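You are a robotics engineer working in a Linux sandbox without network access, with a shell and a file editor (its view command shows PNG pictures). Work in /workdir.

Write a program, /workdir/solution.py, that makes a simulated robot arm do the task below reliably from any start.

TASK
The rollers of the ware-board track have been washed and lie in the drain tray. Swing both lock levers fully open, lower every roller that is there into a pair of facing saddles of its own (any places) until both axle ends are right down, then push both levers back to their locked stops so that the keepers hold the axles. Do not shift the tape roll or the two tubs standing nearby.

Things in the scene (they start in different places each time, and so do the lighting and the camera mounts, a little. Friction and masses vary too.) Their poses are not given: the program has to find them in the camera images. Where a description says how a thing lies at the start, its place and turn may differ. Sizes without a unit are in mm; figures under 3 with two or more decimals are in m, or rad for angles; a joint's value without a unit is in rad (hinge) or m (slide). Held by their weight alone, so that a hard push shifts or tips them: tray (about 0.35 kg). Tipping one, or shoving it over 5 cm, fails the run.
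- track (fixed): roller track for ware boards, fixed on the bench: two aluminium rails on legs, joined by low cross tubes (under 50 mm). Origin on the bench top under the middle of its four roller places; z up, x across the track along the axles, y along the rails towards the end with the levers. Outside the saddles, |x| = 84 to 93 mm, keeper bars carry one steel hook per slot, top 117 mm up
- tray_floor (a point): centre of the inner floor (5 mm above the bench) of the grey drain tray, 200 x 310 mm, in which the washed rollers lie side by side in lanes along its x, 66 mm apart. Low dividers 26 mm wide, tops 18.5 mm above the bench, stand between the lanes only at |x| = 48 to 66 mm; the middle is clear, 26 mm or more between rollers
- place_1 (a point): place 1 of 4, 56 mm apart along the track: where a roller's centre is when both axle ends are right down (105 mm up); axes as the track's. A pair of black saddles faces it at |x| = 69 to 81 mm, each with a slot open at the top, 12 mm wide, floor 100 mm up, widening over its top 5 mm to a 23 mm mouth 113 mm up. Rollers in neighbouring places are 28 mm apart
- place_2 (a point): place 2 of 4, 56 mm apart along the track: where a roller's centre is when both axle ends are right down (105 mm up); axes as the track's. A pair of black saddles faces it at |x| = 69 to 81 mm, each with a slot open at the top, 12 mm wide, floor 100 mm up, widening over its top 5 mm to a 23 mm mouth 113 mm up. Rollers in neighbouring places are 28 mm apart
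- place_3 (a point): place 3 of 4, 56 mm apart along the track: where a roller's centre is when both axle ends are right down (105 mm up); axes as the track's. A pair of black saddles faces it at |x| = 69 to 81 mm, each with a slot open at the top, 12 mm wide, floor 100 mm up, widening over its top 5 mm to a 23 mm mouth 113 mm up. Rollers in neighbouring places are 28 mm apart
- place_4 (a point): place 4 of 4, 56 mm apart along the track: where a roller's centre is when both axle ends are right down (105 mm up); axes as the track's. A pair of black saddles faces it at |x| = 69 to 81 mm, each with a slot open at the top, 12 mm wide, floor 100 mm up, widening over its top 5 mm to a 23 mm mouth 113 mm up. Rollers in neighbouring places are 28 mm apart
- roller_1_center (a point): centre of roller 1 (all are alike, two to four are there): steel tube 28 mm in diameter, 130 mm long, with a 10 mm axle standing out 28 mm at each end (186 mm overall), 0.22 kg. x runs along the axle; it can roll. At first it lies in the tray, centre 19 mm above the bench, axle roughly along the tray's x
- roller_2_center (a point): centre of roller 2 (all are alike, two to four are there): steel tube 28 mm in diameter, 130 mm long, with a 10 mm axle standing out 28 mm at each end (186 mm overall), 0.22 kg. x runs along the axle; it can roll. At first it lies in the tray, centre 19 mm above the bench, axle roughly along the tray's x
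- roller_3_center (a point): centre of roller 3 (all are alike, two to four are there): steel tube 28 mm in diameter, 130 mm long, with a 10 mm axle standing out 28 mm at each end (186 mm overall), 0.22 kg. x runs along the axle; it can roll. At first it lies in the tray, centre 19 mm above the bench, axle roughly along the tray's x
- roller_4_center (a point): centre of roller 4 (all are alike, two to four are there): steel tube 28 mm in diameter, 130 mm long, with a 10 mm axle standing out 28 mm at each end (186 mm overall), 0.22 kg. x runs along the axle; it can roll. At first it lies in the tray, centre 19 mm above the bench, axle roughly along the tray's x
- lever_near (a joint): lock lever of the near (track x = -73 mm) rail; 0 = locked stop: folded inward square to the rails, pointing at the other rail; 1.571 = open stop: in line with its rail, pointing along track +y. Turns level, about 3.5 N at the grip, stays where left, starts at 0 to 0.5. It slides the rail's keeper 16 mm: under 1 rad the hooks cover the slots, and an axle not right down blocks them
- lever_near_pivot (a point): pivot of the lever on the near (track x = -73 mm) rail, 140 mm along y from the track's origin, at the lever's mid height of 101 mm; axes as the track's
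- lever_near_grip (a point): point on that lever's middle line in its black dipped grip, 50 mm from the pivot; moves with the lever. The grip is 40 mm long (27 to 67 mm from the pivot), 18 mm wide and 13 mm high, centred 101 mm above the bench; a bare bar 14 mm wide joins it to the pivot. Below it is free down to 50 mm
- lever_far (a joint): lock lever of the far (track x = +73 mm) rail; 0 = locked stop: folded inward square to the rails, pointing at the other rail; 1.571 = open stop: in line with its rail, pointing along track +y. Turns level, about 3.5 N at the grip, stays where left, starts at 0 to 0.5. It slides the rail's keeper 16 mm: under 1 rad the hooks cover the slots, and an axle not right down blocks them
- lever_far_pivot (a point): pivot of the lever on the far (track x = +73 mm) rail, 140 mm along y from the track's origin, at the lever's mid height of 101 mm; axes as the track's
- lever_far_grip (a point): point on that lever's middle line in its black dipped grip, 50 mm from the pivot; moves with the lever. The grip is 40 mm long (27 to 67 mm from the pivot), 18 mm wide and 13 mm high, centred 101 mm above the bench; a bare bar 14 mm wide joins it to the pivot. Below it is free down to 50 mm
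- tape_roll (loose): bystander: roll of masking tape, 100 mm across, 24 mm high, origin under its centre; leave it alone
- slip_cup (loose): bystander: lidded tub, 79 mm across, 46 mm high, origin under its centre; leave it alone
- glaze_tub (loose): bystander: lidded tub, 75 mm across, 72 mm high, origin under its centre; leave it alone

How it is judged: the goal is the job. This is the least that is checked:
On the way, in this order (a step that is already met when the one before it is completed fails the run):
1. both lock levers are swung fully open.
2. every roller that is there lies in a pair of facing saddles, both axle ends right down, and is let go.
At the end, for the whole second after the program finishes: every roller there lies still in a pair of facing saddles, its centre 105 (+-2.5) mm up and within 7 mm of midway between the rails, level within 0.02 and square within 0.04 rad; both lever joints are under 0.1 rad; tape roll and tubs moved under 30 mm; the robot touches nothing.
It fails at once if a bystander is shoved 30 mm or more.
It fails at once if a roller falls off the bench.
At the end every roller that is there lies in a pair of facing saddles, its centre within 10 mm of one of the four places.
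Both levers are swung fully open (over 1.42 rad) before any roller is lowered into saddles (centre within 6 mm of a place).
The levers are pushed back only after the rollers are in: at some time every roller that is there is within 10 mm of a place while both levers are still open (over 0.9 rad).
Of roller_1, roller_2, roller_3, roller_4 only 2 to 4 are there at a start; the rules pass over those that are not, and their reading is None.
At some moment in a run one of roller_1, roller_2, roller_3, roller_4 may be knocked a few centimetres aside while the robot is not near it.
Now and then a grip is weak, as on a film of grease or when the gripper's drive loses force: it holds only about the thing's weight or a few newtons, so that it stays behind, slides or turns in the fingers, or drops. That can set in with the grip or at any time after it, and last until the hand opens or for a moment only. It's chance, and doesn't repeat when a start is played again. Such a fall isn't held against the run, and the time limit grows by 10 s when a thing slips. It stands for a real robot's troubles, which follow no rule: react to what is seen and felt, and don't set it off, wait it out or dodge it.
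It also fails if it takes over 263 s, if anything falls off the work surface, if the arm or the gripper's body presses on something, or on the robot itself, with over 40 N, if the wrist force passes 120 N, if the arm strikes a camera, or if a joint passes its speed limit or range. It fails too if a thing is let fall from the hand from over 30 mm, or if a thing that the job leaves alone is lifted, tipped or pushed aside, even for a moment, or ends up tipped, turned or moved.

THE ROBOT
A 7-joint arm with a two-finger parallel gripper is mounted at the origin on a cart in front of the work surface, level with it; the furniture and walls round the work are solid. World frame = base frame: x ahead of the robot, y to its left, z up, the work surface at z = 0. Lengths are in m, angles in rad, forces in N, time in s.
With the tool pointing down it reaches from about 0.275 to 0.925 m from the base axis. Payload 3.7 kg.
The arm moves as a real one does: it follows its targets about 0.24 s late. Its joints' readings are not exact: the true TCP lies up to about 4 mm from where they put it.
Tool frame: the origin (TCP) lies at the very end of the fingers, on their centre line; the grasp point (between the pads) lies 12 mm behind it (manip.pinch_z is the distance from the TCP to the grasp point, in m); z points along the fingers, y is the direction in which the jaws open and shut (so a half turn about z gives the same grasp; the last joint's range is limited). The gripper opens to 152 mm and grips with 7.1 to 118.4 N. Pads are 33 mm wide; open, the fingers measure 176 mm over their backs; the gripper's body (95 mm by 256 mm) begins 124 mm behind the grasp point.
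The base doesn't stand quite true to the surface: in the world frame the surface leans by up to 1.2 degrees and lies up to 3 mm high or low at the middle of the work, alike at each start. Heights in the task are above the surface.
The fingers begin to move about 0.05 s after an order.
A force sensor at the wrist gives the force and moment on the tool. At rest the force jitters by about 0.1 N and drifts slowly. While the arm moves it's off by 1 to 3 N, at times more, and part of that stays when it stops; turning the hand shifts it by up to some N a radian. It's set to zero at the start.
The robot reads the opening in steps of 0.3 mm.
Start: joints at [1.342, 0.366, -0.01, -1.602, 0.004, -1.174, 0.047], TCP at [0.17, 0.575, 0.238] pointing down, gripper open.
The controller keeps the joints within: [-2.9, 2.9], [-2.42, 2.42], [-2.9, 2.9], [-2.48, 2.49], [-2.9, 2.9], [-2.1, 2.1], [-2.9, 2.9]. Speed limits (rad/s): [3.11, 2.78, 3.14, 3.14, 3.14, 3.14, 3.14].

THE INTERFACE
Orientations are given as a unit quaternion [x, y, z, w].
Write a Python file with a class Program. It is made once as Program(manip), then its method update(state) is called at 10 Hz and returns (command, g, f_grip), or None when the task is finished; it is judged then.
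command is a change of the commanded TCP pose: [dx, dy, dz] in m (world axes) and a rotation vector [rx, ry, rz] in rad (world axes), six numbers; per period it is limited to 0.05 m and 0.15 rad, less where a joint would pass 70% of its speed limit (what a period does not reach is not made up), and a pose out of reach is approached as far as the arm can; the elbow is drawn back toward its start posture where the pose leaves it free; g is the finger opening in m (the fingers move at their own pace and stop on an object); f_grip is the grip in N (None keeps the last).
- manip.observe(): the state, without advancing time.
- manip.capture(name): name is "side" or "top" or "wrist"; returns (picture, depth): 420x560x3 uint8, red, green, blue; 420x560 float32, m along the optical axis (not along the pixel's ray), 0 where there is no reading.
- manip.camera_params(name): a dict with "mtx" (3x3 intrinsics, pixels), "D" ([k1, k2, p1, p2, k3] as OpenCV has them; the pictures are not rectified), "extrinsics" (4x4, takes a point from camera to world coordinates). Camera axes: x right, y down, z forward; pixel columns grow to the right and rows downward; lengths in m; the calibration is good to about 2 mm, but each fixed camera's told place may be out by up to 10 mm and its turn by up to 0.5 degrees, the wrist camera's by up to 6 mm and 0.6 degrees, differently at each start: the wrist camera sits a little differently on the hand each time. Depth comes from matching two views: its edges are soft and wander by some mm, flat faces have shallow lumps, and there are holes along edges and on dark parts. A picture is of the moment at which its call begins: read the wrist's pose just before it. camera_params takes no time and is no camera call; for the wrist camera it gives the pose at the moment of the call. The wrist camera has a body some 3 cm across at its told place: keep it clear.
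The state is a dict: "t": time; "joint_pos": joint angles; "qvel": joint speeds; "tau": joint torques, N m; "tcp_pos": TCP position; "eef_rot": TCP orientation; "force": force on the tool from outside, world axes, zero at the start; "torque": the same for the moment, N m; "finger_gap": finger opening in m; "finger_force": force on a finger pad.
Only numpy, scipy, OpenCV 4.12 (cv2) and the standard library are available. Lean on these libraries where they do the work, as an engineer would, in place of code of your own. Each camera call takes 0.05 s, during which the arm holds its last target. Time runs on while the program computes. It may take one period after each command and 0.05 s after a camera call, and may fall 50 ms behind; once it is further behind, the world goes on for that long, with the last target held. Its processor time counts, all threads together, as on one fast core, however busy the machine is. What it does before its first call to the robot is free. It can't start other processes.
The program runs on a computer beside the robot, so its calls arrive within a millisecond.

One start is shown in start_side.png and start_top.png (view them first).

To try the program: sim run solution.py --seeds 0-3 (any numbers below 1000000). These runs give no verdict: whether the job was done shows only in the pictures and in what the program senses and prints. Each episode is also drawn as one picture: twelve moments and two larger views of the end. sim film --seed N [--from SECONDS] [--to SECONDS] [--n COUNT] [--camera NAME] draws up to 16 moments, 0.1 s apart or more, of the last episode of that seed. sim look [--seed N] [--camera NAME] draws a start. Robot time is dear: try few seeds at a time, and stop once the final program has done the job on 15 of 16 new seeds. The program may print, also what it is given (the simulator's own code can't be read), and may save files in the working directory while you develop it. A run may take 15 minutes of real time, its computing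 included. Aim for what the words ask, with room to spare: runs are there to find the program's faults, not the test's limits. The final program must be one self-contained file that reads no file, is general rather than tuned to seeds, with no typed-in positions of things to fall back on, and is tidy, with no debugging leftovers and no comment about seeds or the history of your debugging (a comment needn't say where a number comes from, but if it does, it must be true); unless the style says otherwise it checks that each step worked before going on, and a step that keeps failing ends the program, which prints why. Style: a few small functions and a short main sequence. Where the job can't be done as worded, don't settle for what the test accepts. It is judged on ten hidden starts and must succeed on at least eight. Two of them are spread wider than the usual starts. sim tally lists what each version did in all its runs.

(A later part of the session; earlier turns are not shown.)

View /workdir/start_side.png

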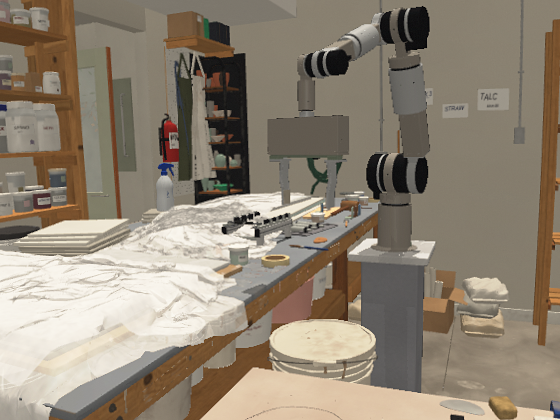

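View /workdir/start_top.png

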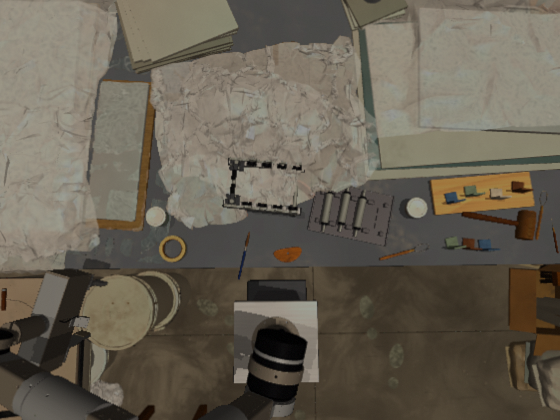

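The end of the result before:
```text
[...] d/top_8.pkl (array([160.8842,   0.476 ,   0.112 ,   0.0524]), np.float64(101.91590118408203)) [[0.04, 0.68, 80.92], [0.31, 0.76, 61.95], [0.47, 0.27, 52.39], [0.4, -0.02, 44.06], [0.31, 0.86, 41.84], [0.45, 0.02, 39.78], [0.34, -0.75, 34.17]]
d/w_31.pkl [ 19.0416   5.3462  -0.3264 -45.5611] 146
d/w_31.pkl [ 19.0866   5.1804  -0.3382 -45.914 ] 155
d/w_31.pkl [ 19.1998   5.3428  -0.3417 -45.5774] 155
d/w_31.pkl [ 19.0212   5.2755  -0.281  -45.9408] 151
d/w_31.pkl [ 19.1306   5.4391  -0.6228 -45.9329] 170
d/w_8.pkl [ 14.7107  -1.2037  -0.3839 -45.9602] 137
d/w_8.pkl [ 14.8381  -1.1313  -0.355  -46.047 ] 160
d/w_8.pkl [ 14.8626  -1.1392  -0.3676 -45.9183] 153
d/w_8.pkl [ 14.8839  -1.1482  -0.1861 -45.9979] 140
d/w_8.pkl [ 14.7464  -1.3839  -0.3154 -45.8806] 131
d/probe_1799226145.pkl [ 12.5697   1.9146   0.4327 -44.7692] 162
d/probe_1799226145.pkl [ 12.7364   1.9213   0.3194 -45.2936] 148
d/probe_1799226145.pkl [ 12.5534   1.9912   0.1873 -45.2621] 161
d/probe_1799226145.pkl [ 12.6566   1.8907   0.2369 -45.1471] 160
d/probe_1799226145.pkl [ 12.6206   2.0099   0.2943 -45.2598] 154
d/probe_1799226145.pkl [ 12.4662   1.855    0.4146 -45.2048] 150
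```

```bash
cd /workdir; cat > solution.py <<'E'
"""Open the track's lock levers, lower every roller into a pair of saddles, lock the levers.

Poses are 4x4 matrices in the world frame. A roller's pose has x along its axle. The top camera
says roughly where to look; every move is aimed from the wrist camera. Steps that move the arm
are generators that yield one command per control period.
"""
import cv2
import numpy as np
from scipy import ndimage
from scipy.optimize import least_squares
from scipy.spatial import cKDTree
from scipy.spatial.transform import Rotation

PERIOD = 0.1
MIN_REACH, MAX_REACH = 0.29, 0.90
PAD_HALF_WIDTH, FINGER_THICKNESS, PAD_LENGTH = 0.0165, 0.012, 0.046
WIDE_GAP, ROLLER_GAP, GRIP_FORCE = 0.152, 0.041, 60.0
FINGERS_DOWN = np.diag([1.0, -1.0, -1.0, 1.0])

TUBE_RADIUS, TUBE_END, AXLE_RADIUS, AXLE_END = 0.014, 0.065, 0.005, 0.093
CAP_EDGE = 0.059                  # from a roller's centre to where its black end caps begin
GRASP_DEPTH = 0.009               # fingertips below the roller's axis

PLACES_Y = np.array([-0.084, -0.028, 0.028, 0.084])
SADDLE_X, SADDLE_TOP, SEAT_Z = 0.075, 0.113, 0.105
TRAVEL_Z = 0.150                  # fingertips, and a roller in them, clear the track
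PIVOT_X, PIVOT_Y, LEVER_HALF_WIDTH = 0.073, 0.140, 0.009
LEVER_SIDES = {"near": -1, "far": 1}
LOCKED, OPEN = 0.0, np.pi / 2


class Failure(Exception):
    """A step keeps failing; the message says which."""


# ---------------------------------------------------------------- geometry

def pose(position=(0, 0, 0), rotvec=(0, 0, 0)):
    result = np.eye(4)
    result[:3, :3] = Rotation.from_rotvec(rotvec).as_matrix()
    result[:3, 3] = position
    return result


def transform(frame, points):
    return np.asarray(points) @ frame[:3, :3].T + frame[:3, 3]


def local(frame, points):
    return (np.asarray(points) - frame[:3, 3]) @ frame[:3, :3]


def difference(start, end):
    """Shift and rotation vector, in world axes, from one pose to another."""
    turn = Rotation.from_matrix(end[:3, :3] @ start[:3, :3].T).as_rotvec()
    return np.r_[end[:3, 3] - start[:3, 3], turn]


def moved(start, change):
    result = pose(start[:3, 3] + change[:3], change[3:])
    result[:3, :3] = result[:3, :3] @ start[:3, :3]
    return result


def pose_along(position, axis, up=(0, 0, 1)):
    x = axis / np.linalg.norm(axis)
    y = np.cross(up, x)
    y /= np.linalg.norm(y)
    result = pose(position)
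    result[:3, :3] = np.column_stack([x, y, np.cross(x, y)])
    return result


def hand_at(frame, x, y, z):
    """Hand pointing down the frame's z, jaws across its x."""
    return frame @ pose((x, y, z)) @ FINGERS_DOWN


# ---------------------------------------------------------------- vision

class View:
    """One picture with a world point for each pixel (NaN where there is no depth)."""

    def __init__(self, manip, name, correction=np.zeros(3)):
        camera = manip.camera_params(name)
        picture, depth = manip.capture(name)
        self.mtx, self.distortion = np.array(camera["mtx"]), np.array(camera["D"])
        self.pose = pose(correction) @ camera["extrinsics"]
        self.grey = cv2.cvtColor(picture, cv2.COLOR_RGB2GRAY).astype(np.float32) + 1
        self.dark = self.grey < 0.45 * ndimage.grey_closing(self.grey, 25)
        depth = np.where(depth > 0, depth, cv2.medianBlur(depth, 5))
        self.depth = np.where(depth > 0, depth, np.nan)
        pixels = np.indices(depth.shape, np.float32)[::-1].reshape(2, -1).T.copy()
        rays = cv2.undistortPoints(pixels, self.mtx, self.distortion).reshape(*depth.shape, 2)
        self.points = transform(self.pose, np.dstack([rays * self.depth[..., None], self.depth]))

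    def sample(self, image, points):
        """The image's values where world points appear in it (NaN outside)."""
        seen = local(self.pose, points.reshape(-1, 3))
        pixels = cv2.projectPoints(seen, np.zeros(3), np.zeros(3), self.mtx, self.distortion)[0]
        values = ndimage.map_coordinates(image, pixels[:, 0, ::-1].T, order=1, cval=np.nan)
        return values.reshape(points.shape[:-1])


def mount_error(view, hand, gap):
    """How far the open fingers appear from where they are, in the tool frame."""
    points = local(hand, view.points[np.isfinite(view.depth)])
    error = np.zeros(3)
    for _ in range(2):
        x, y, z = (points - error).T
        behind_pad = abs(y) - gap / 2
        pads = (abs(x) < 0.008) & (abs(behind_pad) < 0.012) & (abs(z + 0.024) < 0.012)
        error[1] += (np.median(y[pads & (y > 0)]) + np.median(y[pads & (y < 0)])) / 2
        behind_pad = abs(points[:, 1] - error[1]) - gap / 2
        front = (x > 0.004) & (abs(behind_pad - 0.007) < 0.003) & (abs(z + 0.035) < 0.02)
        ledge = (abs(x) < 0.008) & (abs(behind_pad - 0.0013) < 0.0008) & (abs(z + PAD_LENGTH) < 0.009)
        error[0] += np.median(x[front]) - PAD_HALF_WIDTH
        error[2] += np.median(z[ledge]) + PAD_LENGTH
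    if not np.linalg.norm(error) < 0.015:
        raise Failure("the wrist camera does not show the fingers where they should be")
    return error


def spot_track(view):
    """Rough track pose: match its black saddles and levers in a plan of the top picture."""
    darkness = 1 - view.grey / ndimage.grey_closing(view.grey, 9)
    darkness[abs(view.points[..., 2] - SEAT_Z) > 0.035] = 0
    cell, half = 0.004, 45
    grid = np.stack(np.meshgrid(np.arange(0, 1.1, cell), np.arange(-1, 1, cell), SEAT_Z,
                                indexing="ij"), -1)[:, :, 0]
    plan = np.nan_to_num(view.sample(darkness, grid))
    u, v = np.mgrid[-half:half + 1, -half:half + 1] * cell
    matches = []
    for yaw in np.radians(np.arange(-180, 180, 2)):
        x, y = abs(u * np.cos(yaw) + v * np.sin(yaw)), v * np.cos(yaw) - u * np.sin(yaw)
        saddles = (abs(x - SADDLE_X) < 0.006) & (abs(y[..., None] - PLACES_Y).min(-1) < 0.016)
        levers = (abs(x - 0.04) < 0.03) & (abs(y - PIVOT_Y - 0.005) < 0.015)
        template = cv2.GaussianBlur(np.float32(saddles + 0.5 * levers), (0, 0), 0.8)
        _, score, _, (col, row) = cv2.minMaxLoc(cv2.matchTemplate(plan, template, cv2.TM_CCOEFF))
        matches.append((score, *grid[row + half, col + half, :2], yaw))
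    _, x, y, yaw = max(matches)
    return pose((x, y, 0), (0, 0, yaw))


def spot_rollers(view, track):
    """Points where the top picture shows a ridge of a roller's size, nearest to the track first."""
    height = np.float32(np.nan_to_num(view.points[..., 2]))
    u, v = np.mgrid[-14:15, -14:15] * view.pose[2, 3] / view.mtx[0, 0]
    ridge = np.zeros_like(height)
    for yaw in np.radians(np.arange(0, 180, 15)):
        along, across = u * np.cos(yaw) + v * np.sin(yaw), v * np.cos(yaw) - u * np.sin(yaw)
        strips = [(abs(along) < 0.025) & (abs(across - at) < 0.006) for at in (0, -0.026, 0.026)]
        crest, left, right = [cv2.filter2D(height, -1, strip / strip.sum()) for strip in strips]
        on_bench = (crest < 0.05) & (np.minimum(left, right) > -0.015)
        ridge = np.maximum(ridge, on_bench * (crest - np.maximum(left, right) - abs(left - right)))
    spots = view.points[(ridge == ndimage.maximum_filter(ridge, 15)) & (ridge > 0.015)]
    reach, on_track = np.hypot(*spots[:, :2].T), abs(local(track, spots)[:, :2]) < (0.12, 0.16)
    spots = spots[(reach > MIN_REACH) & (reach < MAX_REACH) & ~on_track.all(1)]
    return sorted(spots, key=lambda spot: np.linalg.norm(spot - track[:3, 3]))


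def saddle_distance(points):
    """Signed distance from points in the track frame to the nearest saddle."""
    x = abs(abs(points[:, 0]) - SADDLE_X) - 0.006
    y, z = abs(points[:, 1, None] - PLACES_Y).min(1), points[:, 2]
    slot = np.minimum(np.minimum(0.006 - y, 0) * 0 + np.maximum(0.006 - y, (z - 0.102 - y) / 1.41), z - 0.100)
    return np.max([x, y - 0.016, z - SADDLE_TOP, slot], axis=0)


def fit_track(view, track):
    """Refine the track's pose by laying its saddles onto the black points seen near them."""
    for margin in (0.025, 0.008, 0.004):
        points = local(track, view.points[view.dark])
        points = points[(saddle_distance(points) < margin) & (points[:, 2] > 0.096)
                        & (abs(points[:, 1]) < 0.105 + margin / 2)]
        if min((points[:, 0] < 0).sum(), (points[:, 0] > 0).sum()) < 60:
            raise Failure("the wrist camera does not show the track's saddles")

        def change(p):
            return pose((0, 0, SEAT_Z)) @ pose(p[:3], p[3:]) @ pose((0, 0, -SEAT_Z))

        fit = least_squares(lambda p: saddle_distance(local(change(p), points)), np.zeros(6),
                            loss="soft_l1", f_scale=margin / 4, x_scale=[1, 1, 1, 10, 10, 10])
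        track = track @ change(fit.x)
    if np.median(abs(fit.fun)) > 0.002:
        raise Failure("what the wrist camera shows does not fit the track")
    return track


def lever_angle(view, track, side):
    x, y, z = local(track, view.points[view.dark]).T
    grip = (PIVOT_X - side * x) + 1j * (y - PIVOT_Y)
    on_top = (abs(z - 0.108) < 0.004) & (abs(abs(grip) - 0.05) < 0.015) & (abs(np.angle(grip) - OPEN / 2) < 1.1)
    if on_top.sum() < 40:
        raise Failure("a lever's grip cannot be seen")
    return np.angle(grip[on_top].mean())


def fit_axis(points, roller, low, high):
    """Shift and turn a roller's pose so that its tube, from x = low to high, lies on the points."""
    points = local(roller, points)
    points = points[(points[:, 0] > low) & (points[:, 0] < high) & (points[:, 2] > 0)
                    & (np.hypot(points[:, 1], points[:, 2]) < TUBE_RADIUS + 0.005)]
    if len(points) < 30:
        return roller

    def residuals(p):
        y, z = (points[:, 1:] - p[:2] - points[:, :1] * p[2:]).T
        return np.hypot(y, z) - TUBE_RADIUS

    p = least_squares(residuals, np.zeros(4), loss="cauchy", f_scale=0.0007, max_nfev=20).x
    return pose_along(transform(roller, (0, *p[:2])), roller[:3, :3] @ (1, *p[2:]))


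def find_ends(view, roller):
    """Slide a roller along its axis to where tube, caps and axle match the picture.

    Returns its pose and the length of tube seen, or None if this is not a roller.
    """
    along = np.arange(-0.24, 0.24, 0.0005)
    line = transform(roller, np.outer(along, (1, 0, 0)))
    facing = roller[:3, :3] @ (local(roller, view.pose[:3, 3]) * (0, 1, 1))
    facing /= np.linalg.norm(facing)
    tube_top, axle_top = line + TUBE_RADIUS * facing, line + AXLE_RADIUS * facing
    tube_gap, axle_gap = [view.sample(view.depth, top) - local(view.pose, top)[:, 2] for top in (tube_top, axle_top)]
    tube, hollow, axle = abs(tube_gap) < 0.0025, tube_gap > 0.006, abs(axle_gap) < 0.004
    shade = np.log(view.sample(view.grey, tube_top))
    darkening = np.nan_to_num(np.roll(shade, 4) - np.roll(shade, -4)) * (abs(tube_gap) < 0.004)

    centres = along[abs(along) < 0.13]
    distance = abs(along - centres[:, None])
    in_tube, in_axle = distance < CAP_EDGE, (distance > TUBE_END + 0.004) & (distance < AXLE_END)
    caps = np.array([side * np.interp(centres + side * CAP_EDGE, along, darkening) for side in (-1, 1)]).clip(0)
    seen, missing, axle_seen = [0.0005 * (a & b).sum(1) for a, b in ((in_tube, tube), (in_tube, hollow), (in_axle, axle))]
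    best = np.argmax(seen - 2 * missing + axle_seen + 0.03 * caps.sum(0))
    if caps[:, best].max() < 0.5 or missing[best] > 0.008 or seen[best] < 0.01:
        return None
    if axle_seen[best] < 0.01 and seen[best] < 0.07:
        return None
    return roller @ pose((centres[best], 0, 0)), seen[best]


def fit_roller(view, guess, reach=CAP_EDGE):
    """Pose of the roller whose axis runs near the guessed one, or None."""
    points = view.points[np.linalg.norm(view.points - guess[:3, 3], axis=2) < 0.15]
    roller = fit_axis(points, guess, -reach, reach)
    roller = fit_axis(points, roller, -2 * reach, 2 * reach)
    for _ in range(2):
        found = find_ends(view, roller)
        if found is None:
            return None
        roller = fit_axis(points, found[0], -CAP_EDGE, CAP_EDGE)
    x, y, z = local(roller, points).T
    flanks = (abs(x) < CAP_EDGE) & (abs(np.hypot(y, z) - TUBE_RADIUS) < 0.0015) & (z > 0)
    return roller if flanks.sum() > 60 and np.ptp(np.percentile(y[flanks], [3, 97])) > 0.016 else None


def find_rollers(view):
    """Poses of all rollers in a wrist picture; one end of each is enough."""
    smooth = cv2.GaussianBlur(view.points, (0, 0), 1.2)
    normals = np.cross(np.gradient(smooth, axis=0), np.gradient(smooth, axis=1))
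    normals /= np.linalg.norm(normals, axis=2, keepdims=True)
    # A step of one radius below the surface takes all points of a tube onto its axis.
    cores = view.points - TUBE_RADIUS * normals
    near_black = ndimage.maximum_filter(view.dark, 31)
    usable = near_black & (normals[..., 2] > 0.5) & (abs(view.points[..., 2] - 0.08) < 0.075)
    area = np.zeros(usable.shape)
    area[usable] = cKDTree(cores[usable]).query_ball_point(cores[usable], 0.003, return_length=True)
    area *= (view.depth / view.mtx[0, 0]) ** 2
    labels, count = ndimage.label(area > 60e-6)
    rollers = []
    for core in sorted((cores[labels == i + 1] for i in range(count)), key=len, reverse=True):
        middle = np.median(core, axis=0)
        if len(core) < 40 or any((abs(local(known, middle)) < (AXLE_END, 0.012, 0.012)).all() for known in rollers):
            continue
        axis = np.linalg.svd(core - middle, full_matrices=False)[2][0]
        roller = fit_roller(view, pose_along(middle, axis), 0.015)
        if roller is not None and all(np.linalg.norm((roller - known)[:3, 3]) > 0.02 for known in rollers):
            rollers.append(roller)
    return rollers
E
cat > t5.py <<'E'
import pickle,glob,time,warnings
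from solution import *
np.set_printoptions(precision=4,suppress=True,linewidth=200)
class M:
    def __init__(s,cp,im,d): s.cp,s.im,s.d=cp,im,d
    def camera_params(s,n): return s.cp
    def capture(s,n): return s.im,s.d
def hand(st): return pose(st['tcp_pos'],Rotation.from_quat(st['eef_rot']).as_rotvec())
def p6(T): return difference(np.eye(4),T)
if __name__=='__main__':
  for f in sorted(glob.glob('d/top_*')):
    t=time.time(); v=View(M(*pickle.load(open(f,'rb'))),'top'); tr=spot_track(v); print(f,p6(tr)[[0,1,5]],np.array(spot_rollers(v,tr))[:5,:2].round(2).tolist(),round(time.time()-t,2))
  for f in glob.glob('d/w_*')+glob.glob('d/probe*'):
    o=pickle.load(open(f,'rb')); tr=spot_track(View(M(*o[0][2:]),'top'))
    e=mount_error(View(M(*o[2][2:]),'w'),hand(o[2][1]),o[2][1]['finger_gap']); print(f,e,p6(tr))
    for c,st,cp,im,d in o[3:]:
        if c!='wrist': continue
        v=View(M(cp,im,d),'w',-hand(st)[:3,:3]@e); t=time.time()
        try: T=fit_track(v,tr); print(' track',transform(T,(0,0,.105)),p6(T)[3:],time.time()-t); print([lever_angle(v,T,s) for s in (-1,1)])
        except Failure as x: print(x)
        t=time.time(); rs=find_rollers(v); print('   rollers',[np.r_[r[:3,3],r[1:3,0]*np.sign(r[0,0])] for r in rs],time.time()-t)
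E
python3 t5.py
```

```text
d/top_0.pkl [ 0.58    0.12   -0.1396] [[0.59, 0.33], [0.52, 0.33], [0.49, -0.09], [0.52, -0.15], [0.43, 0.39]] 0.82
d/top_106.pkl [ 0.5     0.048  -0.0349] [[0.51, 0.21], [0.58, 0.23], [0.42, 0.23], [0.53, -0.18], [0.47, -0.24]] 0.75
d/top_11.pkl [ 0.508   0.048  -0.1396] [[0.57, 0.23], [0.44, 0.24], [0.37, 0.28], [0.43, -0.21], [0.47, -0.23]] 0.76
d/top_14.pkl [0.488  0.02   0.1047] [[0.5, 0.22], [0.44, -0.17], [0.49, -0.18], [0.38, 0.19], [0.35, 0.21]] 0.76
d/top_142.pkl [0.456  0.12   0.1396] [[0.42, 0.31], [0.46, 0.32], [0.47, -0.09], [0.54, 0.32], [0.35, 0.31]] 0.77
d/top_15.pkl [ 0.48    0.088  -0.1396] [[0.49, -0.11], [0.54, 0.28], [0.41, 0.29], [0.35, 0.31], [0.53, -0.2]] 0.79
d/top_151.pkl [0.524  0.12   0.0698] [[0.51, 0.32], [0.44, 0.31], [0.46, 0.36], [0.37, 0.35], [0.52, 0.41]] 0.76
d/top_170.pkl [0.48   0.156  0.1396] [[0.44, 0.34], [0.36, 0.33], [0.39, 0.39], [0.34, 0.38], [0.52, -0.14]] 0.75
d/top_18.pkl [ 0.492   0.116  -0.1396] [[0.53, 0.27], [0.42, 0.3], [0.6, 0.29], [0.5, -0.11], [0.52, -0.18]] 0.77
d/top_190.pkl [0.576  0.128  0.0349] [[0.56, 0.33], [0.49, 0.32], [0.5, -0.09], [0.53, -0.14], [0.38, 0.35]] 0.79
d/top_20.pkl [0.564  0.032  0.0349] [[0.47, 0.22], [0.49, -0.21], [0.46, -0.21], [0.36, 0.24], [0.39, 0.37]] 0.8
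d/top_21.pkl [ 0.6     0.024  -0.1396] [[0.53, 0.23], [0.46, -0.18], [0.46, -0.24], [0.49, -0.31], [0.3, 0.26]] 0.79
d/top_22.pkl [0.492  0.124  0.0349] [[0.51, 0.33], [0.46, -0.09], [0.4, 0.32], [0.59, 0.33], [0.35, 0.32]] 0.81
d/top_23.pkl [ 0.512   0.004  -0.1396] [[0.53, 0.2], [0.46, 0.2], [0.4, -0.25], [0.4, -0.31], [0.4, 0.36]] 0.81
d/top_25.pkl [ 0.524  -0.04   -0.0349] [[0.44, 0.13], [0.45, -0.25], [0.44, -0.32], [0.47, -0.38], [0.4, 0.3]] 0.82
d/top_27.pkl [ 0.604   0.08   -0.0349] [[0.52, 0.26], [0.5, -0.21], [0.4, 0.33], [0.44, 0.41], [0.34, 0.35]] 0.84
d/top_31.pkl [ 0.612   0.     -0.0349] [[0.53, 0.2], [0.46, -0.27], [0.41, -0.28], [0.47, -0.34], [0.39, 0.32]] 0.83
d/top_36.pkl [ 0.548   0.12   -0.0349] [[0.47, 0.32], [0.37, 0.32], [0.32, 0.28], [0.34, 0.36], [0.37, 0.39]] 0.84
d/top_8.pkl [0.476  0.112  0.0698] [[0.47, 0.3], [0.38, 0.29], [0.58, 0.31], [0.36, 0.34], [0.41, 0.39]] 0.8
d/w_31.pkl [0.0026 0.0054 0.0003] [ 0.612   0.      0.      0.      0.     -0.0349]
 track [ 0.606  -0.003   0.1082] [ 0.0086 -0.0004 -0.0093] 0.11491060256958008
[np.float64(0.04034020514487387), np.float64(0.31267876551646107)]
   rollers [] 0.22595953941345215
 track [ 0.606  -0.0029  0.1069] [ 0.0092  0.0178 -0.0098] 0.03727412223815918
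[np.float64(0.041752589934459926), np.float64(0.31537990465417787)]
   rollers [] 0.2998521327972412
 track [ 0.6059 -0.0028  0.1069] [ 0.0096  0.0171 -0.0098] 0.04276704788208008
[np.float64(0.038269151045782254), np.float64(0.3157196664255739)]
   rollers [] 0.25585103034973145
 track [ 0.6072 -0.0026  0.1081] [ 0.0134 -0.009  -0.0128] 0.04124593734741211
[np.float64(0.05696939339350591), np.float64(0.31050356438394866)]
   rollers [] 0.15602517127990723
 track [ 0.6056 -0.0021  0.1065] [ 0.0195  0.006  -0.0141] 0.04764914512634277
a lever's grip cannot be seen
   rollers [array([ 0.5826, -0.007 ,  0.0481,  0.7088, -0.0176])] 0.26247215270996094
the wrist camera does not show the track's saddles
   rollers [array([ 0.4694, -0.4124,  0.0162,  0.2018,  0.0003]), array([ 0.4511, -0.3492,  0.0167,  0.1514,  0.0026]), array([ 0.4303, -0.2854,  0.017 ,  0.193 ,  0.0009])] 0.21305227279663086
d/w_8.pkl [-0.0018 -0.0012 -0.0001] [0.476  0.112  0.     0.     0.     0.0698]
the wrist camera does not show the track's saddles
   rollers [array([ 0.5023, -0.1777,  0.0193, -0.1745,  0.0017])] 0.2892448902130127
the wrist camera does not show the track's saddles
   rollers [array([ 0.5019, -0.1776,  0.0193, -0.1746,  0.0011])] 0.2835421562194824
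the wrist camera does not show the track's saddles
   rollers [array([ 0.5023, -0.1776,  0.0193, -0.1759,  0.0025])] 0.20189189910888672
 track [0.4817 0.1165 0.1087] [ 0.0162 -0.0076  0.0844] 0.06637859344482422
a lever's grip cannot be seen
   rollers [] 0.04813265800476074
 track [0.4806 0.1174 0.1092] [0.019  0.0019 0.0829] 0.05126595497131348
a lever's grip cannot be seen
   rollers [] 0.049088239669799805
the wrist camera does not show the track's saddles
   rollers [array([ 0.4495, -0.338 ,  0.0162, -0.9996, -0.0099]), array([ 0.4996, -0.1699,  0.0177, -0.1436, -0.0041])] 0.11899876594543457
d/probe_1799226145.pkl [-0.0039  0.0019  0.0009] [ 0.58    0.12    0.      0.      0.     -0.1396]
the wrist camera does not show the track's saddles
   rollers [] 0.1230161190032959
the wrist camera does not show the track's saddles
   rollers [array([ 0.5417, -0.1431,  0.0175,  0.3256,  0.0237]), array([ 0.5013, -0.0899,  0.0191,  0.3372,  0.0272])] 0.2733497619628906
the wrist camera does not show the track's saddles
   rollers [array([ 0.5019, -0.0902,  0.019 ,  0.3423,  0.0237]), array([ 0.5419, -0.1433,  0.0175,  0.3194,  0.0194])] 0.20757174491882324
the wrist camera does not show the track's saddles
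   rollers [array([ 0.539 , -0.146 ,  0.0198,  0.3426,  0.0253]), array([ 0.5762, -0.2712,  0.0172,  0.3149,  0.0322]), array([ 0.499 , -0.092 ,  0.0214,  0.3605,  0.039 ])] 0.19024229049682617
the wrist camera does not show the track's saddles
   rollers [array([ 0.5392, -0.1453,  0.0198,  0.3526,  0.0194]), array([ 0.5754, -0.2714,  0.0166,  0.3114,  0.0039]), array([ 0.4991, -0.092 ,  0.0213,  0.3555,  0.0302])] 0.20640897750854492
```

```bash
cd /workdir; python3 - <<'E'
s=open('solution.py').read()
s=s.replace("""        on_bench = (crest < 0.05) & (np.minimum(left, right) > -0.015)
        ridge = np.maximum(ridge, on_bench * (crest - np.maximum(left, right) - abs(left - right)))""","""        uneven = np.sqrt(abs(cv2.filter2D(height ** 2, -1, strips[0] / strips[0].sum()) - crest ** 2))
        on_bench = (crest < 0.05) & (np.minimum(left, right) > -0.015)
        ridge = np.maximum(ridge, on_bench * (crest - np.maximum(left, right) - abs(left - right) - uneven))""").replace("(ridge > 0.015)","(ridge > 0.013)")
s=s.replace("np.minimum(np.minimum(0.006 - y, 0) * 0 + np.maximum(0.006 - y, (z - 0.102 - y) / 1.41), z - 0.100)","np.minimum(np.maximum(0.006 - y, (z - 0.102 - y) / np.sqrt(2)), z - 0.100)")
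s+='''

def slot_of(track, roller):
    """Index of the place in which the roller lies with both axle ends down, or None."""
    ends = local(track, transform(roller, [(-SADDLE_X, 0, 0), (SADDLE_X, 0, 0)]))
    slot = int(np.argmin(abs(PLACES_Y - ends[:, 1].mean())))
    seated = abs(ends[:, 0].mean()) < 0.007 and (abs(ends[:, 1:] - (PLACES_Y[slot], SEAT_Z)) < 0.0045).all()
    return slot if seated else None


def plan_grasp(view, roller):
    """Hand pose on the roller, as near its centre as leaves the fingers room, and how crowded it is."""
    x, y, z = local(roller, view.points.reshape(-1, 3)).T
    beside = (abs(y) > TUBE_RADIUS + 0.005) & (abs(y) < ROLLER_GAP / 2 + FINGER_THICKNESS + 0.001)
    obstacles = x[beside & (z > 0.003 - GRASP_DEPTH) & (z < TUBE_RADIUS + 0.002)]
    offsets = np.arange(-0.034, 0.0341, 0.001)
    costs = (abs(obstacles - offsets[:, None]) < PAD_HALF_WIDTH + 0.002).sum(1) + 1000 * abs(offsets)
    return hand_at(roller, offsets[costs.argmin()], 0, -GRASP_DEPTH), costs.min()


# ---------------------------------------------------------------- arm

class Arm:
    """Smooth and force-guarded moves, the gripper and the wrist camera."""

    def __init__(self, manip):
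        self.manip = manip
        self.state = manip.observe()
        self.target = self.hand
        self.gap, self.grip = WIDE_GAP, GRIP_FORCE
        self.mount_error = mount_error(View(manip, "wrist"), self.hand, self.state["finger_gap"])

    @property
    def hand(self):
        return pose(self.state["tcp_pos"], Rotation.from_quat(self.state["eef_rot"]).as_rotvec())

    @property
    def holding(self):
        return abs(self.state["finger_gap"] - 2 * TUBE_RADIUS) < 0.004

    def look(self):
        self.state = self.manip.observe()
        return View(self.manip, "wrist", -self.hand[:3, :3] @ self.mount_error)

    def step(self, target):
        change, self.target = difference(self.target, target), target
        yield change, self.gap, self.grip

    def wait(self, seconds):
        for _ in range(round(seconds / PERIOD)):
            yield from self.step(self.target)

    def fingers(self, gap):
        self.gap = gap
        yield from self.wait(0.2)
        for _ in range(25):
            before = self.state["finger_gap"]
            yield from self.wait(PERIOD)
            if abs(self.state["finger_gap"] - before) < 0.0002:
                return

    def line(self, goal, speed):
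        """Poses from the present target to the goal, easing in and out."""
        change = difference(self.target, goal)
        distance, turn = np.linalg.norm(change[:3]), np.linalg.norm(change[3:])
        steps = int(max(distance / speed, turn / 0.7, 1.8 * np.sqrt(distance)) / PERIOD) + 1
        return [moved(self.target, change * (1 - np.cos(np.pi * (i + 1) / steps)) / 2) for i in range(steps)]

    def follow(self, path, limit, abort=lambda: False):
        """Run a path; returns False if the force changed by over `limit` or `abort` came true."""
        rest = np.array(self.state["force"])
        for target in path + path[-1:] * 3:
            yield from self.step(target)
            if np.linalg.norm(self.state["force"] - rest) > limit or abort():
                yield from self.step(self.hand)
                yield from self.wait(0.3)
                return False
        return True

    def move(self, goal, speed=0.2, limit=25.0, abort=lambda: False):
        return (yield from self.follow(self.line(goal, speed), limit, abort))

    def settle(self):
        """Come to rest in free space and take out what is left of the tracking error."""
        goal = self.target
        yield from self.wait(0.3)
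        self.target = self.hand
        yield from self.step(goal)
        yield from self.wait(0.3)

    def travel(self, goal):
        """Go to a pose clear of everything: up first, then across."""
        yield from self.rise(TRAVEL_Z)
        if not (yield from self.move(goal)):
            raise Failure("the hand ran into something on its way")
        yield from self.settle()

    def rise(self, height):
        if self.target[2, 3] < height - 0.005:
            yield from self.move(pose((0, 0, height - self.target[2, 3])) @ self.target, limit=40.0)

    def touch(self, goal, limit):
        """Creep to the goal; returns True if something stopped the hand on the way."""
        change = difference(self.target, goal)
        steps = int(np.linalg.norm(change[:3]) / 0.0012) + 1
        path = [moved(self.target, change * (i + 1) / steps) for i in range(steps)]
        return not (yield from self.follow(path, limit))


def within_reach(hand):
    reach = np.hypot(*hand[:2, 3])
    return pose((*hand[:2, 3] * (np.clip(reach, MIN_REACH, MAX_REACH) / reach - 1), 0)) @ hand


def raised(hand, height):
    return pose((0, 0, height)) @ hand


# ---------------------------------------------------------------- the job

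def look_at_track(arm, track):
    arm.gap = WIDE_GAP if arm.target[2, 3] > TRAVEL_Z - 0.01 else arm.gap
    yield from arm.rise(TRAVEL_Z)
    arm.gap = WIDE_GAP
    yield from arm.travel(within_reach(hand_at(track, -0.088, 0.02, 0.2)))
    return arm.look()


def look_at_spot(arm, track, spot):
    x, y, _ = local(track, spot)
    yield from arm.rise(TRAVEL_Z)
    arm.gap = WIDE_GAP
    yield from arm.travel(within_reach(hand_at(track, x - 0.115, y, 0.2)))
    return arm.look()


def pusher_pose(track, side, angle, direction, clearance=0.0):
    """Where the shut fingers stand to touch a lever's grip, which is at `angle`, from behind."""
    outward = np.array([-side * np.cos(angle), np.sin(angle)])
    ahead = direction * np.array([side * np.sin(angle), np.cos(angle)])
    standoff = LEVER_HALF_WIDTH + abs(ahead) @ (PAD_HALF_WIDTH, FINGER_THICKNESS) + clearance
    return hand_at(track, *((side * PIVOT_X, PIVOT_Y) + 0.052 * outward - standoff * ahead), 0.095)


def push_lever(arm, track, side, angle, stop):
    """Push a lever from `angle` round until its stop is felt."""
    direction = 1 if stop == OPEN else -1
    start = pusher_pose(track, side, angle, direction, 0.006)
    arm.gap = 0.0
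    yield from arm.travel(raised(start, TRAVEL_Z - 0.095))
    yield from arm.fingers(0.0)
    if (yield from arm.move(start, 0.05, limit=8.0)):
        slow_from = direction * max(direction * stop - 0.15, direction * angle - 0.1)
        angles = np.r_[np.arange(angle - direction * 0.1, slow_from, direction * 0.06),
                       np.arange(slow_from, stop + direction * 0.15, direction * 0.018)]
        yield from arm.follow([pusher_pose(track, side, a, direction) for a in angles], limit=12.0)
        x, y, _ = local(track, arm.hand[:3, 3])
        reached = min(angles, key=lambda a: np.linalg.norm((pusher_pose(track, side, a, direction) - arm.hand)[:3, 3]))
        print(f"  pushed to {reached:.2f} rad")
        yield from arm.move(pusher_pose(track, side, reached, direction, 0.005))


def set_levers(arm, track, stop):
    """Bring both levers to a stop, checking with the camera; returns whether they are there."""
    view = yield from look_at_track(arm, track)
    todo = list(LEVER_SIDES)
    for _ in range(3):
        for name in todo:
            side = LEVER_SIDES[name]
            yield from push_lever(arm, track, side, lever_angle(view, track, side), stop)
        view = yield from look_at_track(arm, track)
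        angles = {name: lever_angle(view, track, side) for name, side in LEVER_SIDES.items()}
        print("levers:", ", ".join(f"{name} {angle:.2f} rad" for name, angle in angles.items()))
        todo = [name for name, angle in angles.items() if abs(angle - stop) > 0.07]
        if not todo:
            return True
    return False


def roller_in_hand(arm):
    """The held roller's pose in the tool frame, or None if it is gone or badly turned."""
    view = arm.look()
    if not arm.holding:
        return None
    roller = fit_roller(view, arm.hand @ pose((0, 0, -GRASP_DEPTH)) @ FINGERS_DOWN)
    for roller in [roller] if roller is not None else find_rollers(view):
        held = np.linalg.inv(arm.hand) @ roller
        if (abs(held[:3, 3]) < (0.04, 0.005, 0.04)).all() and abs(held[0, 0]) > 0.92:
            return pose_along(held[:3, 3], held[:3, 0] * np.sign(held[0, 0]), (0, 0, -1))
    return None


def pick(arm, track, roller):
    """Look closely at a roller, grip it and lift it; returns the hand pose of the grip, or None."""
    axis = roller[:3, 0] * np.sign(roller[:3, 0] @ track[:3, 0])
    x, y, z = local(track, roller[:3, 3])
    above = track @ pose_along((x, y, 0), axis @ track[:3, :3] * (1, 1, 0))
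    height = max(TRAVEL_Z, z + 0.06)
    arm.gap = ROLLER_GAP
    yield from arm.travel(within_reach(hand_at(above, -0.07, 0, height)))
    view = arm.look()
    roller = fit_roller(view, pose_along(roller[:3, 3], axis))
    if roller is None:
        print("the roller is no longer where it was seen")
        return None
    grasp, _ = plan_grasp(view, roller)
    yield from arm.move(raised(grasp, height - z))
    if (yield from arm.move(raised(grasp, 0.028), 0.12, limit=8.0)):
        yield from arm.settle()
        yield from arm.move(grasp, 0.022, limit=7.0)
    if arm.hand[2, 3] > grasp[2, 3] + GRASP_DEPTH - 0.002:
        print("the fingers were stopped above the roller")
        return None
    yield from arm.fingers(0.0)
    if arm.holding:
        yield from arm.move(raised(grasp, height - z + 0.015), 0.1, abort=lambda: not arm.holding)
    if not arm.holding:
        print("the roller did not come up with the hand")
        arm.gap = ROLLER_GAP
        return None
    return grasp


def put_back(arm, grasp):
    """Set a badly held roller down where it was picked up."""
    print("setting the roller down to grip it afresh")
    yield from arm.rise(TRAVEL_Z + AXLE_END)
    yield from arm.move(raised(grasp, arm.target[2, 3] - grasp[2, 3]), abort=lambda: not arm.holding)
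    if arm.holding:
        yield from arm.move(raised(grasp, AXLE_END + 0.02))
        arm.grip = 7.1
        yield from arm.move(grasp, 0.03, limit=20.0)
    yield from arm.fingers(ROLLER_GAP)
    arm.grip = GRIP_FORCE


def seat(arm, track, slot):
    """Carry the held roller to a place and lower it; returns whether both axle ends are down."""
    place = track @ pose((0, PLACES_Y[slot], SEAT_Z))
    for height in (TRAVEL_Z - SEAT_Z + GRASP_DEPTH, 0.03, 0.03, 0.03):
        held = roller_in_hand(arm)
        if held is None:
            return False
        goal = place @ np.linalg.inv(held)
        print("  held", difference(FINGERS_DOWN, held).round(4))
        if not (yield from arm.move(raised(goal, height), abort=lambda: not arm.holding)):
            return False
        yield from arm.settle()
        if height > 0.03:
            continue
        yield from arm.touch(raised(goal, -0.004), 6.0)
        held = roller_in_hand(arm)
        if held is None:
            return False
        print("  down", difference(place, arm.hand @ held).round(4))
        if slot_of(track, arm.hand @ held) == slot:
            return True
        print("the roller is not right down; lifting it again")
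        yield from arm.move(raised(arm.target, 0.03))
    return False


def survey_track(arm, track):
    """The filled places, and the rollers in view that are not seated."""
    view = yield from look_at_track(arm, track)
    rollers = [fit_roller(view, track @ pose((0, y, SEAT_Z))) for y in PLACES_Y]
    rollers = [roller for roller in rollers if roller is not None] + find_rollers(view)
    return view, {slot_of(track, roller) for roller in rollers} - {None}


def search(arm, track, spots):
    """Look at one spot after another; returns the first loose rollers seen, easiest first."""
    for spot in spots:
        view = yield from look_at_spot(arm, track, spot)
        loose = loose_rollers(view, track)
        if loose:
            return loose
    return []


def loose_rollers(view, track):
    loose = [roller for roller in find_rollers(view) if slot_of(track, roller) is None]
    return sorted(loose, key=lambda roller: plan_grasp(view, roller)[1])


def load_rollers(arm, track, spots):
    loose = yield from search(arm, track, spots[:8])
    if not loose:
        raise Failure("no roller found")
    tray = np.mean([roller[:3, 3] for roller in loose], axis=0)
    loose = yield from search(arm, track, [tray])
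    total, filled = len(loose), set()
    for _ in range(10):
        print(f"{arm.state['t']:.0f} s: {len(filled)} seated, {len(loose)} loose in view")
        total = max(total, len(filled) + len(loose))
        if len(filled) >= total:
            return
        if not loose:
            raise Failure("a roller is lost")
        grasp = yield from pick(arm, track, loose[0])
        if grasp is not None:
            if (yield from seat(arm, track, max(set(range(4)) - filled))) or not arm.holding:
                yield from arm.fingers(ROLLER_GAP)
            else:
                yield from put_back(arm, grasp)
        last = arm.hand[:3, 3]
        view, filled = yield from survey_track(arm, track)
        loose = [r for r in loose_rollers(view, track) if abs(local(track, r[:3, 3])[1]) < 0.13]
        if not loose:
            loose = yield from search(arm, track, [tray] + [last] * (len(filled) < total))
    raise Failure("the rollers keep failing to go in")


def job(arm):
    top = View(arm.manip, "top")
    track = spot_track(top)
    spots = spot_rollers(top, track)
    track = fit_track((yield from look_at_track(arm, track)), track)
    track = fit_track((yield from look_at_track(arm, track)), track)
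    if not (yield from set_levers(arm, track, OPEN)):
        raise Failure("a lever does not open fully")
    yield from load_rollers(arm, track, spots)
    if not (yield from set_levers(arm, track, LOCKED)):
        raise Failure("a lever does not lock")
    print("done")


class Program:
    def __init__(self, manip):
        self.arm = Arm(manip)
        self.steps = job(self.arm)

    def update(self, state):
        self.arm.state = state
        try:
            return next(self.steps, None)
        except Failure as failure:
            print("stopped:", failure)
            return None
'''
open('solution.py','w').write(s)
E
cat > hook.py <<'E'

import pickle, sys
_P=Program
class _M:
    def __init__(s,m): s.m=m; s.caps=[]
    def observe(s): return s.m.observe()
    def camera_params(s,n): s.cp=s.m.camera_params(n); return s.cp
    def capture(s,n):
        st=s.m.observe(); r=s.m.capture(n); s.caps.append((n,st,s.cp,*r,sys._getframe(3).f_code.co_name)); return r
class Program(_P):
    def __init__(s,m):
        s.m=_M(m); s.log=[]; super().__init__(s.m)
    def update(s,st):
        r=None
        try: r=super().update(st)
        finally:
            g=s.steps; names=[]
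            while g is not None and hasattr(g,'gi_code'): names.append(g.gi_code.co_name); g=g.gi_yieldfrom
            s.log.append((st,s.arm.target.copy(),names))
            if r is None: pickle.dump((s.m.caps,s.log,s.arm.mount_error),open('d/run_TAG.pkl','wb'))
        return r
E
cat > dev.sh <<'E'
#!/bin/bash
for s in "$@"; do ( (cat solution.py; sed "s/TAG/$s/" hook.py) > dev_$s.py; sim run dev_$s.py --seeds $s > d/out_$s.txt 2>&1; rm dev_$s.py ); cat d/out_$s.txt; done
E
chmod +x dev.sh
sed 's/^    if caps\[:, best\].max/    print("     ends",roller[:3,3].round(3),caps[:,best].round(2),seen[best],missing[best],axle_seen[best])\n&/' solution.py > soldbg.py; sed 's/from solution/from soldbg/' t5.py > t6.py; python3 t6.py | grep -v "track\|lever\|float64"
```

```text
d/top_0.pkl [ 0.58    0.12   -0.1396] [[0.49, -0.09], [0.52, -0.15], [0.35, 0.31], [0.35, 0.39], [0.55, -0.28]] 0.86
d/top_106.pkl [ 0.5     0.048  -0.0349] [[0.48, -0.23], [0.34, 0.34], [0.35, 0.42], [0.41, -0.36], [0.52, -0.71]] 0.82
d/top_11.pkl [ 0.508   0.048  -0.1396] [[0.37, 0.28], [0.43, -0.21], [0.47, -0.23], [0.39, 0.35], [0.33, 0.33]] 0.83
d/top_14.pkl [0.488  0.02   0.1047] [[0.49, -0.18], [0.44, -0.17], [0.35, 0.21], [0.31, 0.27], [0.49, -0.37]] 0.83
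d/top_142.pkl [0.456  0.12   0.1396] [[0.47, -0.09], [0.32, 0.33], [0.46, -0.16], [0.34, 0.41], [0.47, -0.23]] 0.79
d/top_15.pkl [ 0.48    0.088  -0.1396] [[0.35, 0.31], [0.4, 0.33], [0.53, -0.2], [0.35, 0.39], [0.49, -0.25]] 0.78
d/top_151.pkl [0.524  0.12   0.0698] [[0.37, 0.35], [0.33, 0.41], [0.48, -0.37], [0.49, -0.43], [0.43, -0.43]] 0.8
d/top_170.pkl [0.48   0.156  0.1396] [[0.33, 0.39], [0.52, -0.14], [0.48, -0.15], [0.32, 0.43], [0.5, -0.27]] 0.84
d/top_18.pkl [ 0.492   0.116  -0.1396] [[0.51, -0.11], [0.39, 0.35], [0.52, -0.18], [0.53, -0.7]] 0.88
d/top_190.pkl [0.576  0.128  0.0349] [[0.51, -0.09], [0.51, -0.15], [0.38, 0.34], [0.34, 0.32], [0.55, -0.21]] 0.83
d/top_20.pkl [0.564  0.032  0.0349] [[0.49, -0.21], [0.46, -0.21], [0.36, 0.24], [0.49, -0.35], [0.49, -0.42]] 0.83
d/top_21.pkl [ 0.6     0.024  -0.1396] [[0.46, -0.18], [0.46, -0.24], [0.48, -0.31], [0.37, 0.3], [0.3, 0.26]] 0.83
d/top_22.pkl [0.492  0.124  0.0349] [[0.46, -0.09], [0.35, 0.32], [0.4, 0.36], [0.5, -0.16], [0.34, 0.41]] 0.83
d/top_23.pkl [ 0.512   0.004  -0.1396] [[0.4, -0.25], [0.4, -0.31], [0.33, 0.39], [0.45, -0.43], [0.52, -0.71]] 0.86
d/top_25.pkl [ 0.524  -0.04   -0.0349] [[0.45, -0.25], [0.44, -0.32], [0.46, -0.38], [0.41, 0.36], [0.36, 0.37]] 0.88
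d/top_27.pkl [ 0.604   0.08   -0.0349] [[0.5, -0.21], [0.4, 0.33], [0.33, 0.35], [0.47, -0.4], [0.53, -0.7]] 0.87
d/top_31.pkl [ 0.612   0.     -0.0349] [[0.46, -0.27], [0.41, -0.28], [0.47, -0.34], [0.39, 0.32], [0.43, -0.34]] 0.84
d/top_36.pkl [ 0.548   0.12   -0.0349] [[0.37, 0.32], [0.33, 0.36], [0.45, -0.21], [0.45, -0.37], [0.52, -0.7]] 0.81
d/top_8.pkl [0.476  0.112  0.0698] [[0.36, 0.34], [0.41, 0.39], [0.5, -0.18], [0.36, 0.42], [0.44, -0.3]] 0.84
d/w_31.pkl [0.0026 0.0054 0.0003] [ 0.612   0.      0.      0.      0.     -0.0349]
     ends [ 0.483 -0.237  0.005] [0.   0.84] 0.0275 0.0 0.0095
     ends [0.62  0.166 0.034] [0. 0.] 0.0905 0.0 0.0025
     ends [0.553 0.194 0.008] [0. 0.] 0.0405 0.0 0.0
     ends [ 0.554 -0.009  0.036] [0.   0.18] 0.08750000000000001 0.0 0.0
     ends [0.486 0.127 0.017] [0.52 0.  ] 0.0825 0.0 0.0
     ends [0.606 0.131 0.033] [0.   0.07] 0.0565 0.0 0.025
     ends [ 0.475 -0.175  0.005] [0.   0.41] 0.0225 0.0 0.0
   rollers [] 0.206756591796875
     ends [ 0.482 -0.235  0.005] [0.   0.76] 0.026000000000000002 0.0095 0.0205
     ends [0.623 0.148 0.039] [0.   0.49] 0.049 0.0 0.0
     ends [0.603 0.173 0.031] [0. 0.] 0.0925 0.0 0.006500000000000001
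     ends [0.619 0.166 0.034] [0. 0.] 0.091 0.0 0.0035
     ends [ 0.475 -0.176  0.005] [0.   0.47] 0.025 0.0015 0.0
     ends [0.646 0.15  0.098] [0. 0.] 0.0 0.0 0.007
     ends [0.494 0.128 0.018] [0. 0.] 0.023 0.0 0.024
     ends [0.454 0.339 0.003] [0. 0.] 0.0855 0.0 0.024
     ends [0.556 0.194 0.008] [0.   0.02] 0.0605 0.0 0.0
   rollers [] 0.28620362281799316
     ends [ 0.553 -0.011  0.036] [0. 0.] 0.048 0.0095 0.024
     ends [ 0.483 -0.237  0.005] [0.79 0.  ] 0.024 0.008 0.015
     ends [ 0.486 -0.285  0.019] [0.81 0.  ] 0.029500000000000002 0.009000000000000001 0.017
     ends [ 0.471 -0.176  0.004] [0.67 0.  ] 0.0235 0.001 0.0
     ends [0.616 0.167 0.033] [0.   0.02] 0.08650000000000001 0.0 0.0
     ends [ 0.482 -0.269  0.016] [0.   1.67] 0.016 0.0 0.0035
     ends [0.627 0.156 0.098] [0.  0.4] 0.045 0.0 0.0
     ends [0.553 0.195 0.007] [0.  0.3] 0.034 0.0 0.0
   rollers [] 0.239990234375
     ends [0.625 0.165 0.036] [0.02 0.  ] 0.0845 0.0 0.002
     ends [0.556 0.192 0.009] [0.   0.03] 0.0575 0.0 0.006500000000000001
     ends [0.573 0.14  0.098] [0.01 0.7 ] 0.055 0.0365 0.0155
   rollers [] 0.14716887474060059
     ends [0.489 0.129 0.017] [0.3 0. ] 0.0555 0.0 0.0
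     ends [ 0.695 -0.01   0.098] [1.74 0.05] 0.0315 0.0145 0.0225
     ends [ 0.553 -0.036  0.049] [1.59 0.  ] 0.0755 0.0015 0.0
     ends [ 0.583 -0.006  0.048] [1.54 0.  ] 0.0785 0.0 0.0
     ends [0.664 0.09  0.05 ] [0.   0.01] 0.068 0.0 0.024
     ends [ 0.677 -0.061  0.094] [0. 0.] 0.0565 0.0 0.023
   rollers [array([ 0.5826, -0.007 ,  0.0481,  0.7088, -0.0176])] 0.24083304405212402
     ends [ 0.503 -0.405  0.016] [0.62 1.27] 0.11750000000000001 0.0 0.045
     ends [ 0.469 -0.412  0.016] [0.63 1.26] 0.11750000000000001 0.0 0.045
     ends [ 0.492 -0.343  0.017] [0.53 1.19] 0.11750000000000001 0.0 0.0455
     ends [ 0.451 -0.349  0.017] [0.54 1.29] 0.11750000000000001 0.0 0.045
     ends [ 0.477 -0.276  0.017] [0.52 1.29] 0.116 0.0 0.042
     ends [ 0.43  -0.285  0.017] [0.51 1.27] 0.11750000000000001 0.0 0.043500000000000004
     ends [ 0.383 -0.325  0.003] [0.04 0.21] 0.0385 0.0195 0.025
     ends [ 0.483 -0.243  0.003] [0.   0.37] 0.025500000000000002 0.046 0.0165
   rollers [array([ 0.4694, -0.4124,  0.0162,  0.2018,  0.0003]), array([ 0.4511, -0.3492,  0.0167,  0.1514,  0.0026]), array([ 0.4303, -0.2854,  0.017 ,  0.193 ,  0.0009])] 0.2011275291442871
d/w_8.pkl [-0.0018 -0.0012 -0.0001] [0.476  0.112  0.     0.     0.     0.0698]
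     ends [ 0.547 -0.185  0.019] [1.38 0.48] 0.1165 0.0 0.0165
     ends [ 0.498 -0.177  0.019] [0.3  1.44] 0.11750000000000001 0.0 0.024
     ends [0.494 0.127 0.017] [0. 0.] 0.0345 0.029500000000000002 0.037
     ends [ 0.542 -0.216  0.003] [0.13 0.  ] 0.0465 0.002 0.003
     ends [0.543 0.264 0.1  ] [0. 0.] 0.0 0.012 0.0
     ends [ 0.43  -0.198  0.003] [0.   1.09] 0.0335 0.016 0.003
     ends [ 0.419 -0.264  0.004] [0. 0.] 0.0 0.0 0.024
     ends [ 0.552 -0.011  0.036] [0.   0.16] 0.08 0.0085 0.0
     ends [0.518 0.242 0.008] [0.   0.42] 0.0675 0.0015 0.002
   rollers [array([ 0.5023, -0.1777,  0.0193, -0.1745,  0.0017])] 0.2814972400665283
     ends [ 0.545 -0.185  0.019] [1.37 0.36] 0.11750000000000001 0.0 0.0235
     ends [ 0.498 -0.177  0.019] [0.44 1.4 ] 0.11750000000000001 0.0 0.024
     ends [0.492 0.127 0.017] [0. 0.] 0.034 0.0 0.021
     ends [0.524 0.122 0.017] [0. 0.] 0.0115 0.0 0.0155
     ends [0.543 0.265 0.1  ] [0. 0.] 0.0015 0.019 0.0075
     ends [0.505 0.266 0.1  ] [0. 0.] 0.0 0.0 0.0
     ends [0.434 0.259 0.099] [0. 0.] 0.0 0.0085 0.0
     ends [ 0.43  -0.198  0.003] [0.   1.13] 0.035500000000000004 0.0 0.006500000000000001
   rollers [array([ 0.5019, -0.1776,  0.0193, -0.1746,  0.0011])] 0.2705652713775635
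     ends [ 0.452 -0.169  0.019] [0.35 1.42] 0.1155 0.0 0.025
     ends [ 0.502 -0.178  0.019] [0.37 1.43] 0.11750000000000001 0.0 0.0245
     ends [ 0.574 -0.142  0.035] [0.02 0.  ] 0.077 0.0 0.02
     ends [ 0.586 -0.167  0.04 ] [0.07 0.  ] 0.061 0.0185 0.024
     ends [ 0.42  -0.265  0.004] [0.72 0.  ] 0.0135 0.002 0.003
   rollers [array([ 0.5023, -0.1776,  0.0193, -0.1759,  0.0025])] 0.19392895698547363
   rollers [] 0.044152021408081055
   rollers [] 0.0449526309967041
     ends [ 0.451 -0.378  0.016] [0.76 1.05] 0.11750000000000001 0.0 0.045
     ends [ 0.45  -0.34   0.016] [0.4  1.38] 0.11750000000000001 0.0 0.043000000000000003
     ends [ 0.552 -0.177  0.017] [1.28 0.46] 0.11750000000000001 0.0 0.026000000000000002
     ends [ 0.5   -0.17   0.018] [1.29 0.52] 0.11750000000000001 0.0 0.0275
     ends [ 0.543 -0.219  0.001] [0.14 0.  ] 0.0345 0.006500000000000001 0.0025
   rollers [array([ 0.4495, -0.338 ,  0.0162, -0.9996, -0.0099]), array([ 0.4996, -0.1699,  0.0177, -0.1436, -0.0041])] 0.12305641174316406
d/probe_1799226145.pkl [-0.0039  0.0019  0.0009] [ 0.58    0.12    0.      0.      0.     -0.1396]
     ends [0.566 0.322 0.012] [0. 0.] 0.08600000000000001 0.0 0.0085
     ends [0.482 0.135 0.013] [0.15 0.  ] 0.08600000000000001 0.004 0.0
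     ends [0.494 0.241 0.008] [0.01 0.  ] 0.0925 0.0 0.0095
   rollers [] 0.13049006462097168
     ends [ 0.492 -0.16   0.016] [0.   1.39] 0.076 0.0 0.024
     ends [ 0.542 -0.143  0.017] [0.   1.35] 0.076 0.0 0.024
     ends [0.582 0.262 0.012] [0.06 0.  ] 0.054 0.0 0.0235
     ends [ 0.449 -0.108  0.018] [0. 0.] 0.0055 0.055 0.0
     ends [ 0.528 -0.283  0.015] [0.95 0.  ] 0.0 0.0 0.0185
     ends [ 0.458 -0.106  0.018] [0.   1.43] 0.1005 0.0 0.0225
     ends [ 0.501 -0.09   0.019] [0.   1.43] 0.10200000000000001 0.0 0.022
     ends [0.526 0.277 0.104] [0. 0.] 0.0005 0.0235 0.001
     ends [0.555 0.249 0.01 ] [0.   0.44] 0.08750000000000001 0.0 0.0
     ends [ 0.511 -0.26  -0.002] [0.   0.17] 0.042 0.0025 0.0
     ends [ 0.488 -0.197  0.001] [0. 0.] 0.048 0.0 0.0165
   rollers [array([ 0.5417, -0.1431,  0.0175,  0.3256,  0.0237]), array([ 0.5013, -0.0899,  0.0191,  0.3372,  0.0272])] 0.24025678634643555
     ends [ 0.453 -0.108  0.018] [0.   1.45] 0.099 0.0 0.024
     ends [ 0.502 -0.09   0.019] [0.   1.44] 0.1005 0.0 0.024
     ends [ 0.495 -0.159  0.017] [0.   1.43] 0.0755 0.0 0.024
     ends [ 0.542 -0.143  0.018] [0.   1.43] 0.0735 0.0 0.024
     ends [ 0.466 -0.137  0.004] [0.07 0.52] 0.0495 0.0055 0.007
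     ends [ 0.488 -0.193  0.002] [0.41 0.01] 0.048 0.0135 0.022
     ends [0.554 0.194 0.011] [0.37 0.  ] 0.056 0.0 0.0
   rollers [array([ 0.5019, -0.0902,  0.019 ,  0.3423,  0.0237]), array([ 0.5419, -0.1433,  0.0175,  0.3194,  0.0194])] 0.20041251182556152
     ends [ 0.489 -0.164  0.018] [0.  1.2] 0.07050000000000001 0.0 0.024
     ends [ 0.539 -0.146  0.02 ] [0.   1.21] 0.07 0.0 0.024
     ends [ 0.524 -0.289  0.016] [0.   1.27] 0.09 0.0 0.024
     ends [ 0.576 -0.271  0.017] [0.   1.31] 0.094 0.0 0.024
     ends [ 0.451 -0.11   0.02 ] [0.   1.34] 0.1125 0.0 0.024
     ends [ 0.499 -0.092  0.021] [0.   1.35] 0.10350000000000001 0.0 0.024
     ends [ 0.464 -0.139  0.005] [0. 0.] 0.0275 0.034 0.024
     ends [ 0.587 -0.197  0.038] [0.28 0.  ] 0.0385 0.0 0.0
   rollers [array([ 0.539 , -0.146 ,  0.0198,  0.3426,  0.0253]), array([ 0.5762, -0.2712,  0.0172,  0.3149,  0.0322]), array([ 0.499 , -0.092 ,  0.0214,  0.3605,  0.039 ])] 0.1801893711090088
     ends [ 0.487 -0.165  0.019] [0.   1.26] 0.0695 0.0 0.024
     ends [ 0.539 -0.145  0.02 ] [0.   1.26] 0.07 0.0 0.024
     ends [ 0.527 -0.288  0.016] [0.   1.36] 0.063 0.0 0.024
     ends [ 0.576 -0.271  0.017] [0.   1.37] 0.0635 0.0 0.024
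     ends [ 0.454 -0.109  0.02 ] [0.   1.37] 0.0915 0.0 0.024
     ends [ 0.499 -0.092  0.021] [0.   1.39] 0.095 0.0 0.024
     ends [ 0.464 -0.137  0.008] [0.   0.19] 0.014 0.0 0.0175
     ends [ 0.466 -0.142  0.006] [0. 0.] 0.028 0.0305 0.0275
   rollers [array([ 0.5392, -0.1453,  0.0198,  0.3526,  0.0194]), array([ 0.5754, -0.2714,  0.0166,  0.3114,  0.0039]), array([ 0.4991, -0.092 ,  0.0213,  0.3555,  0.0302])] 0.19977211952209473
```

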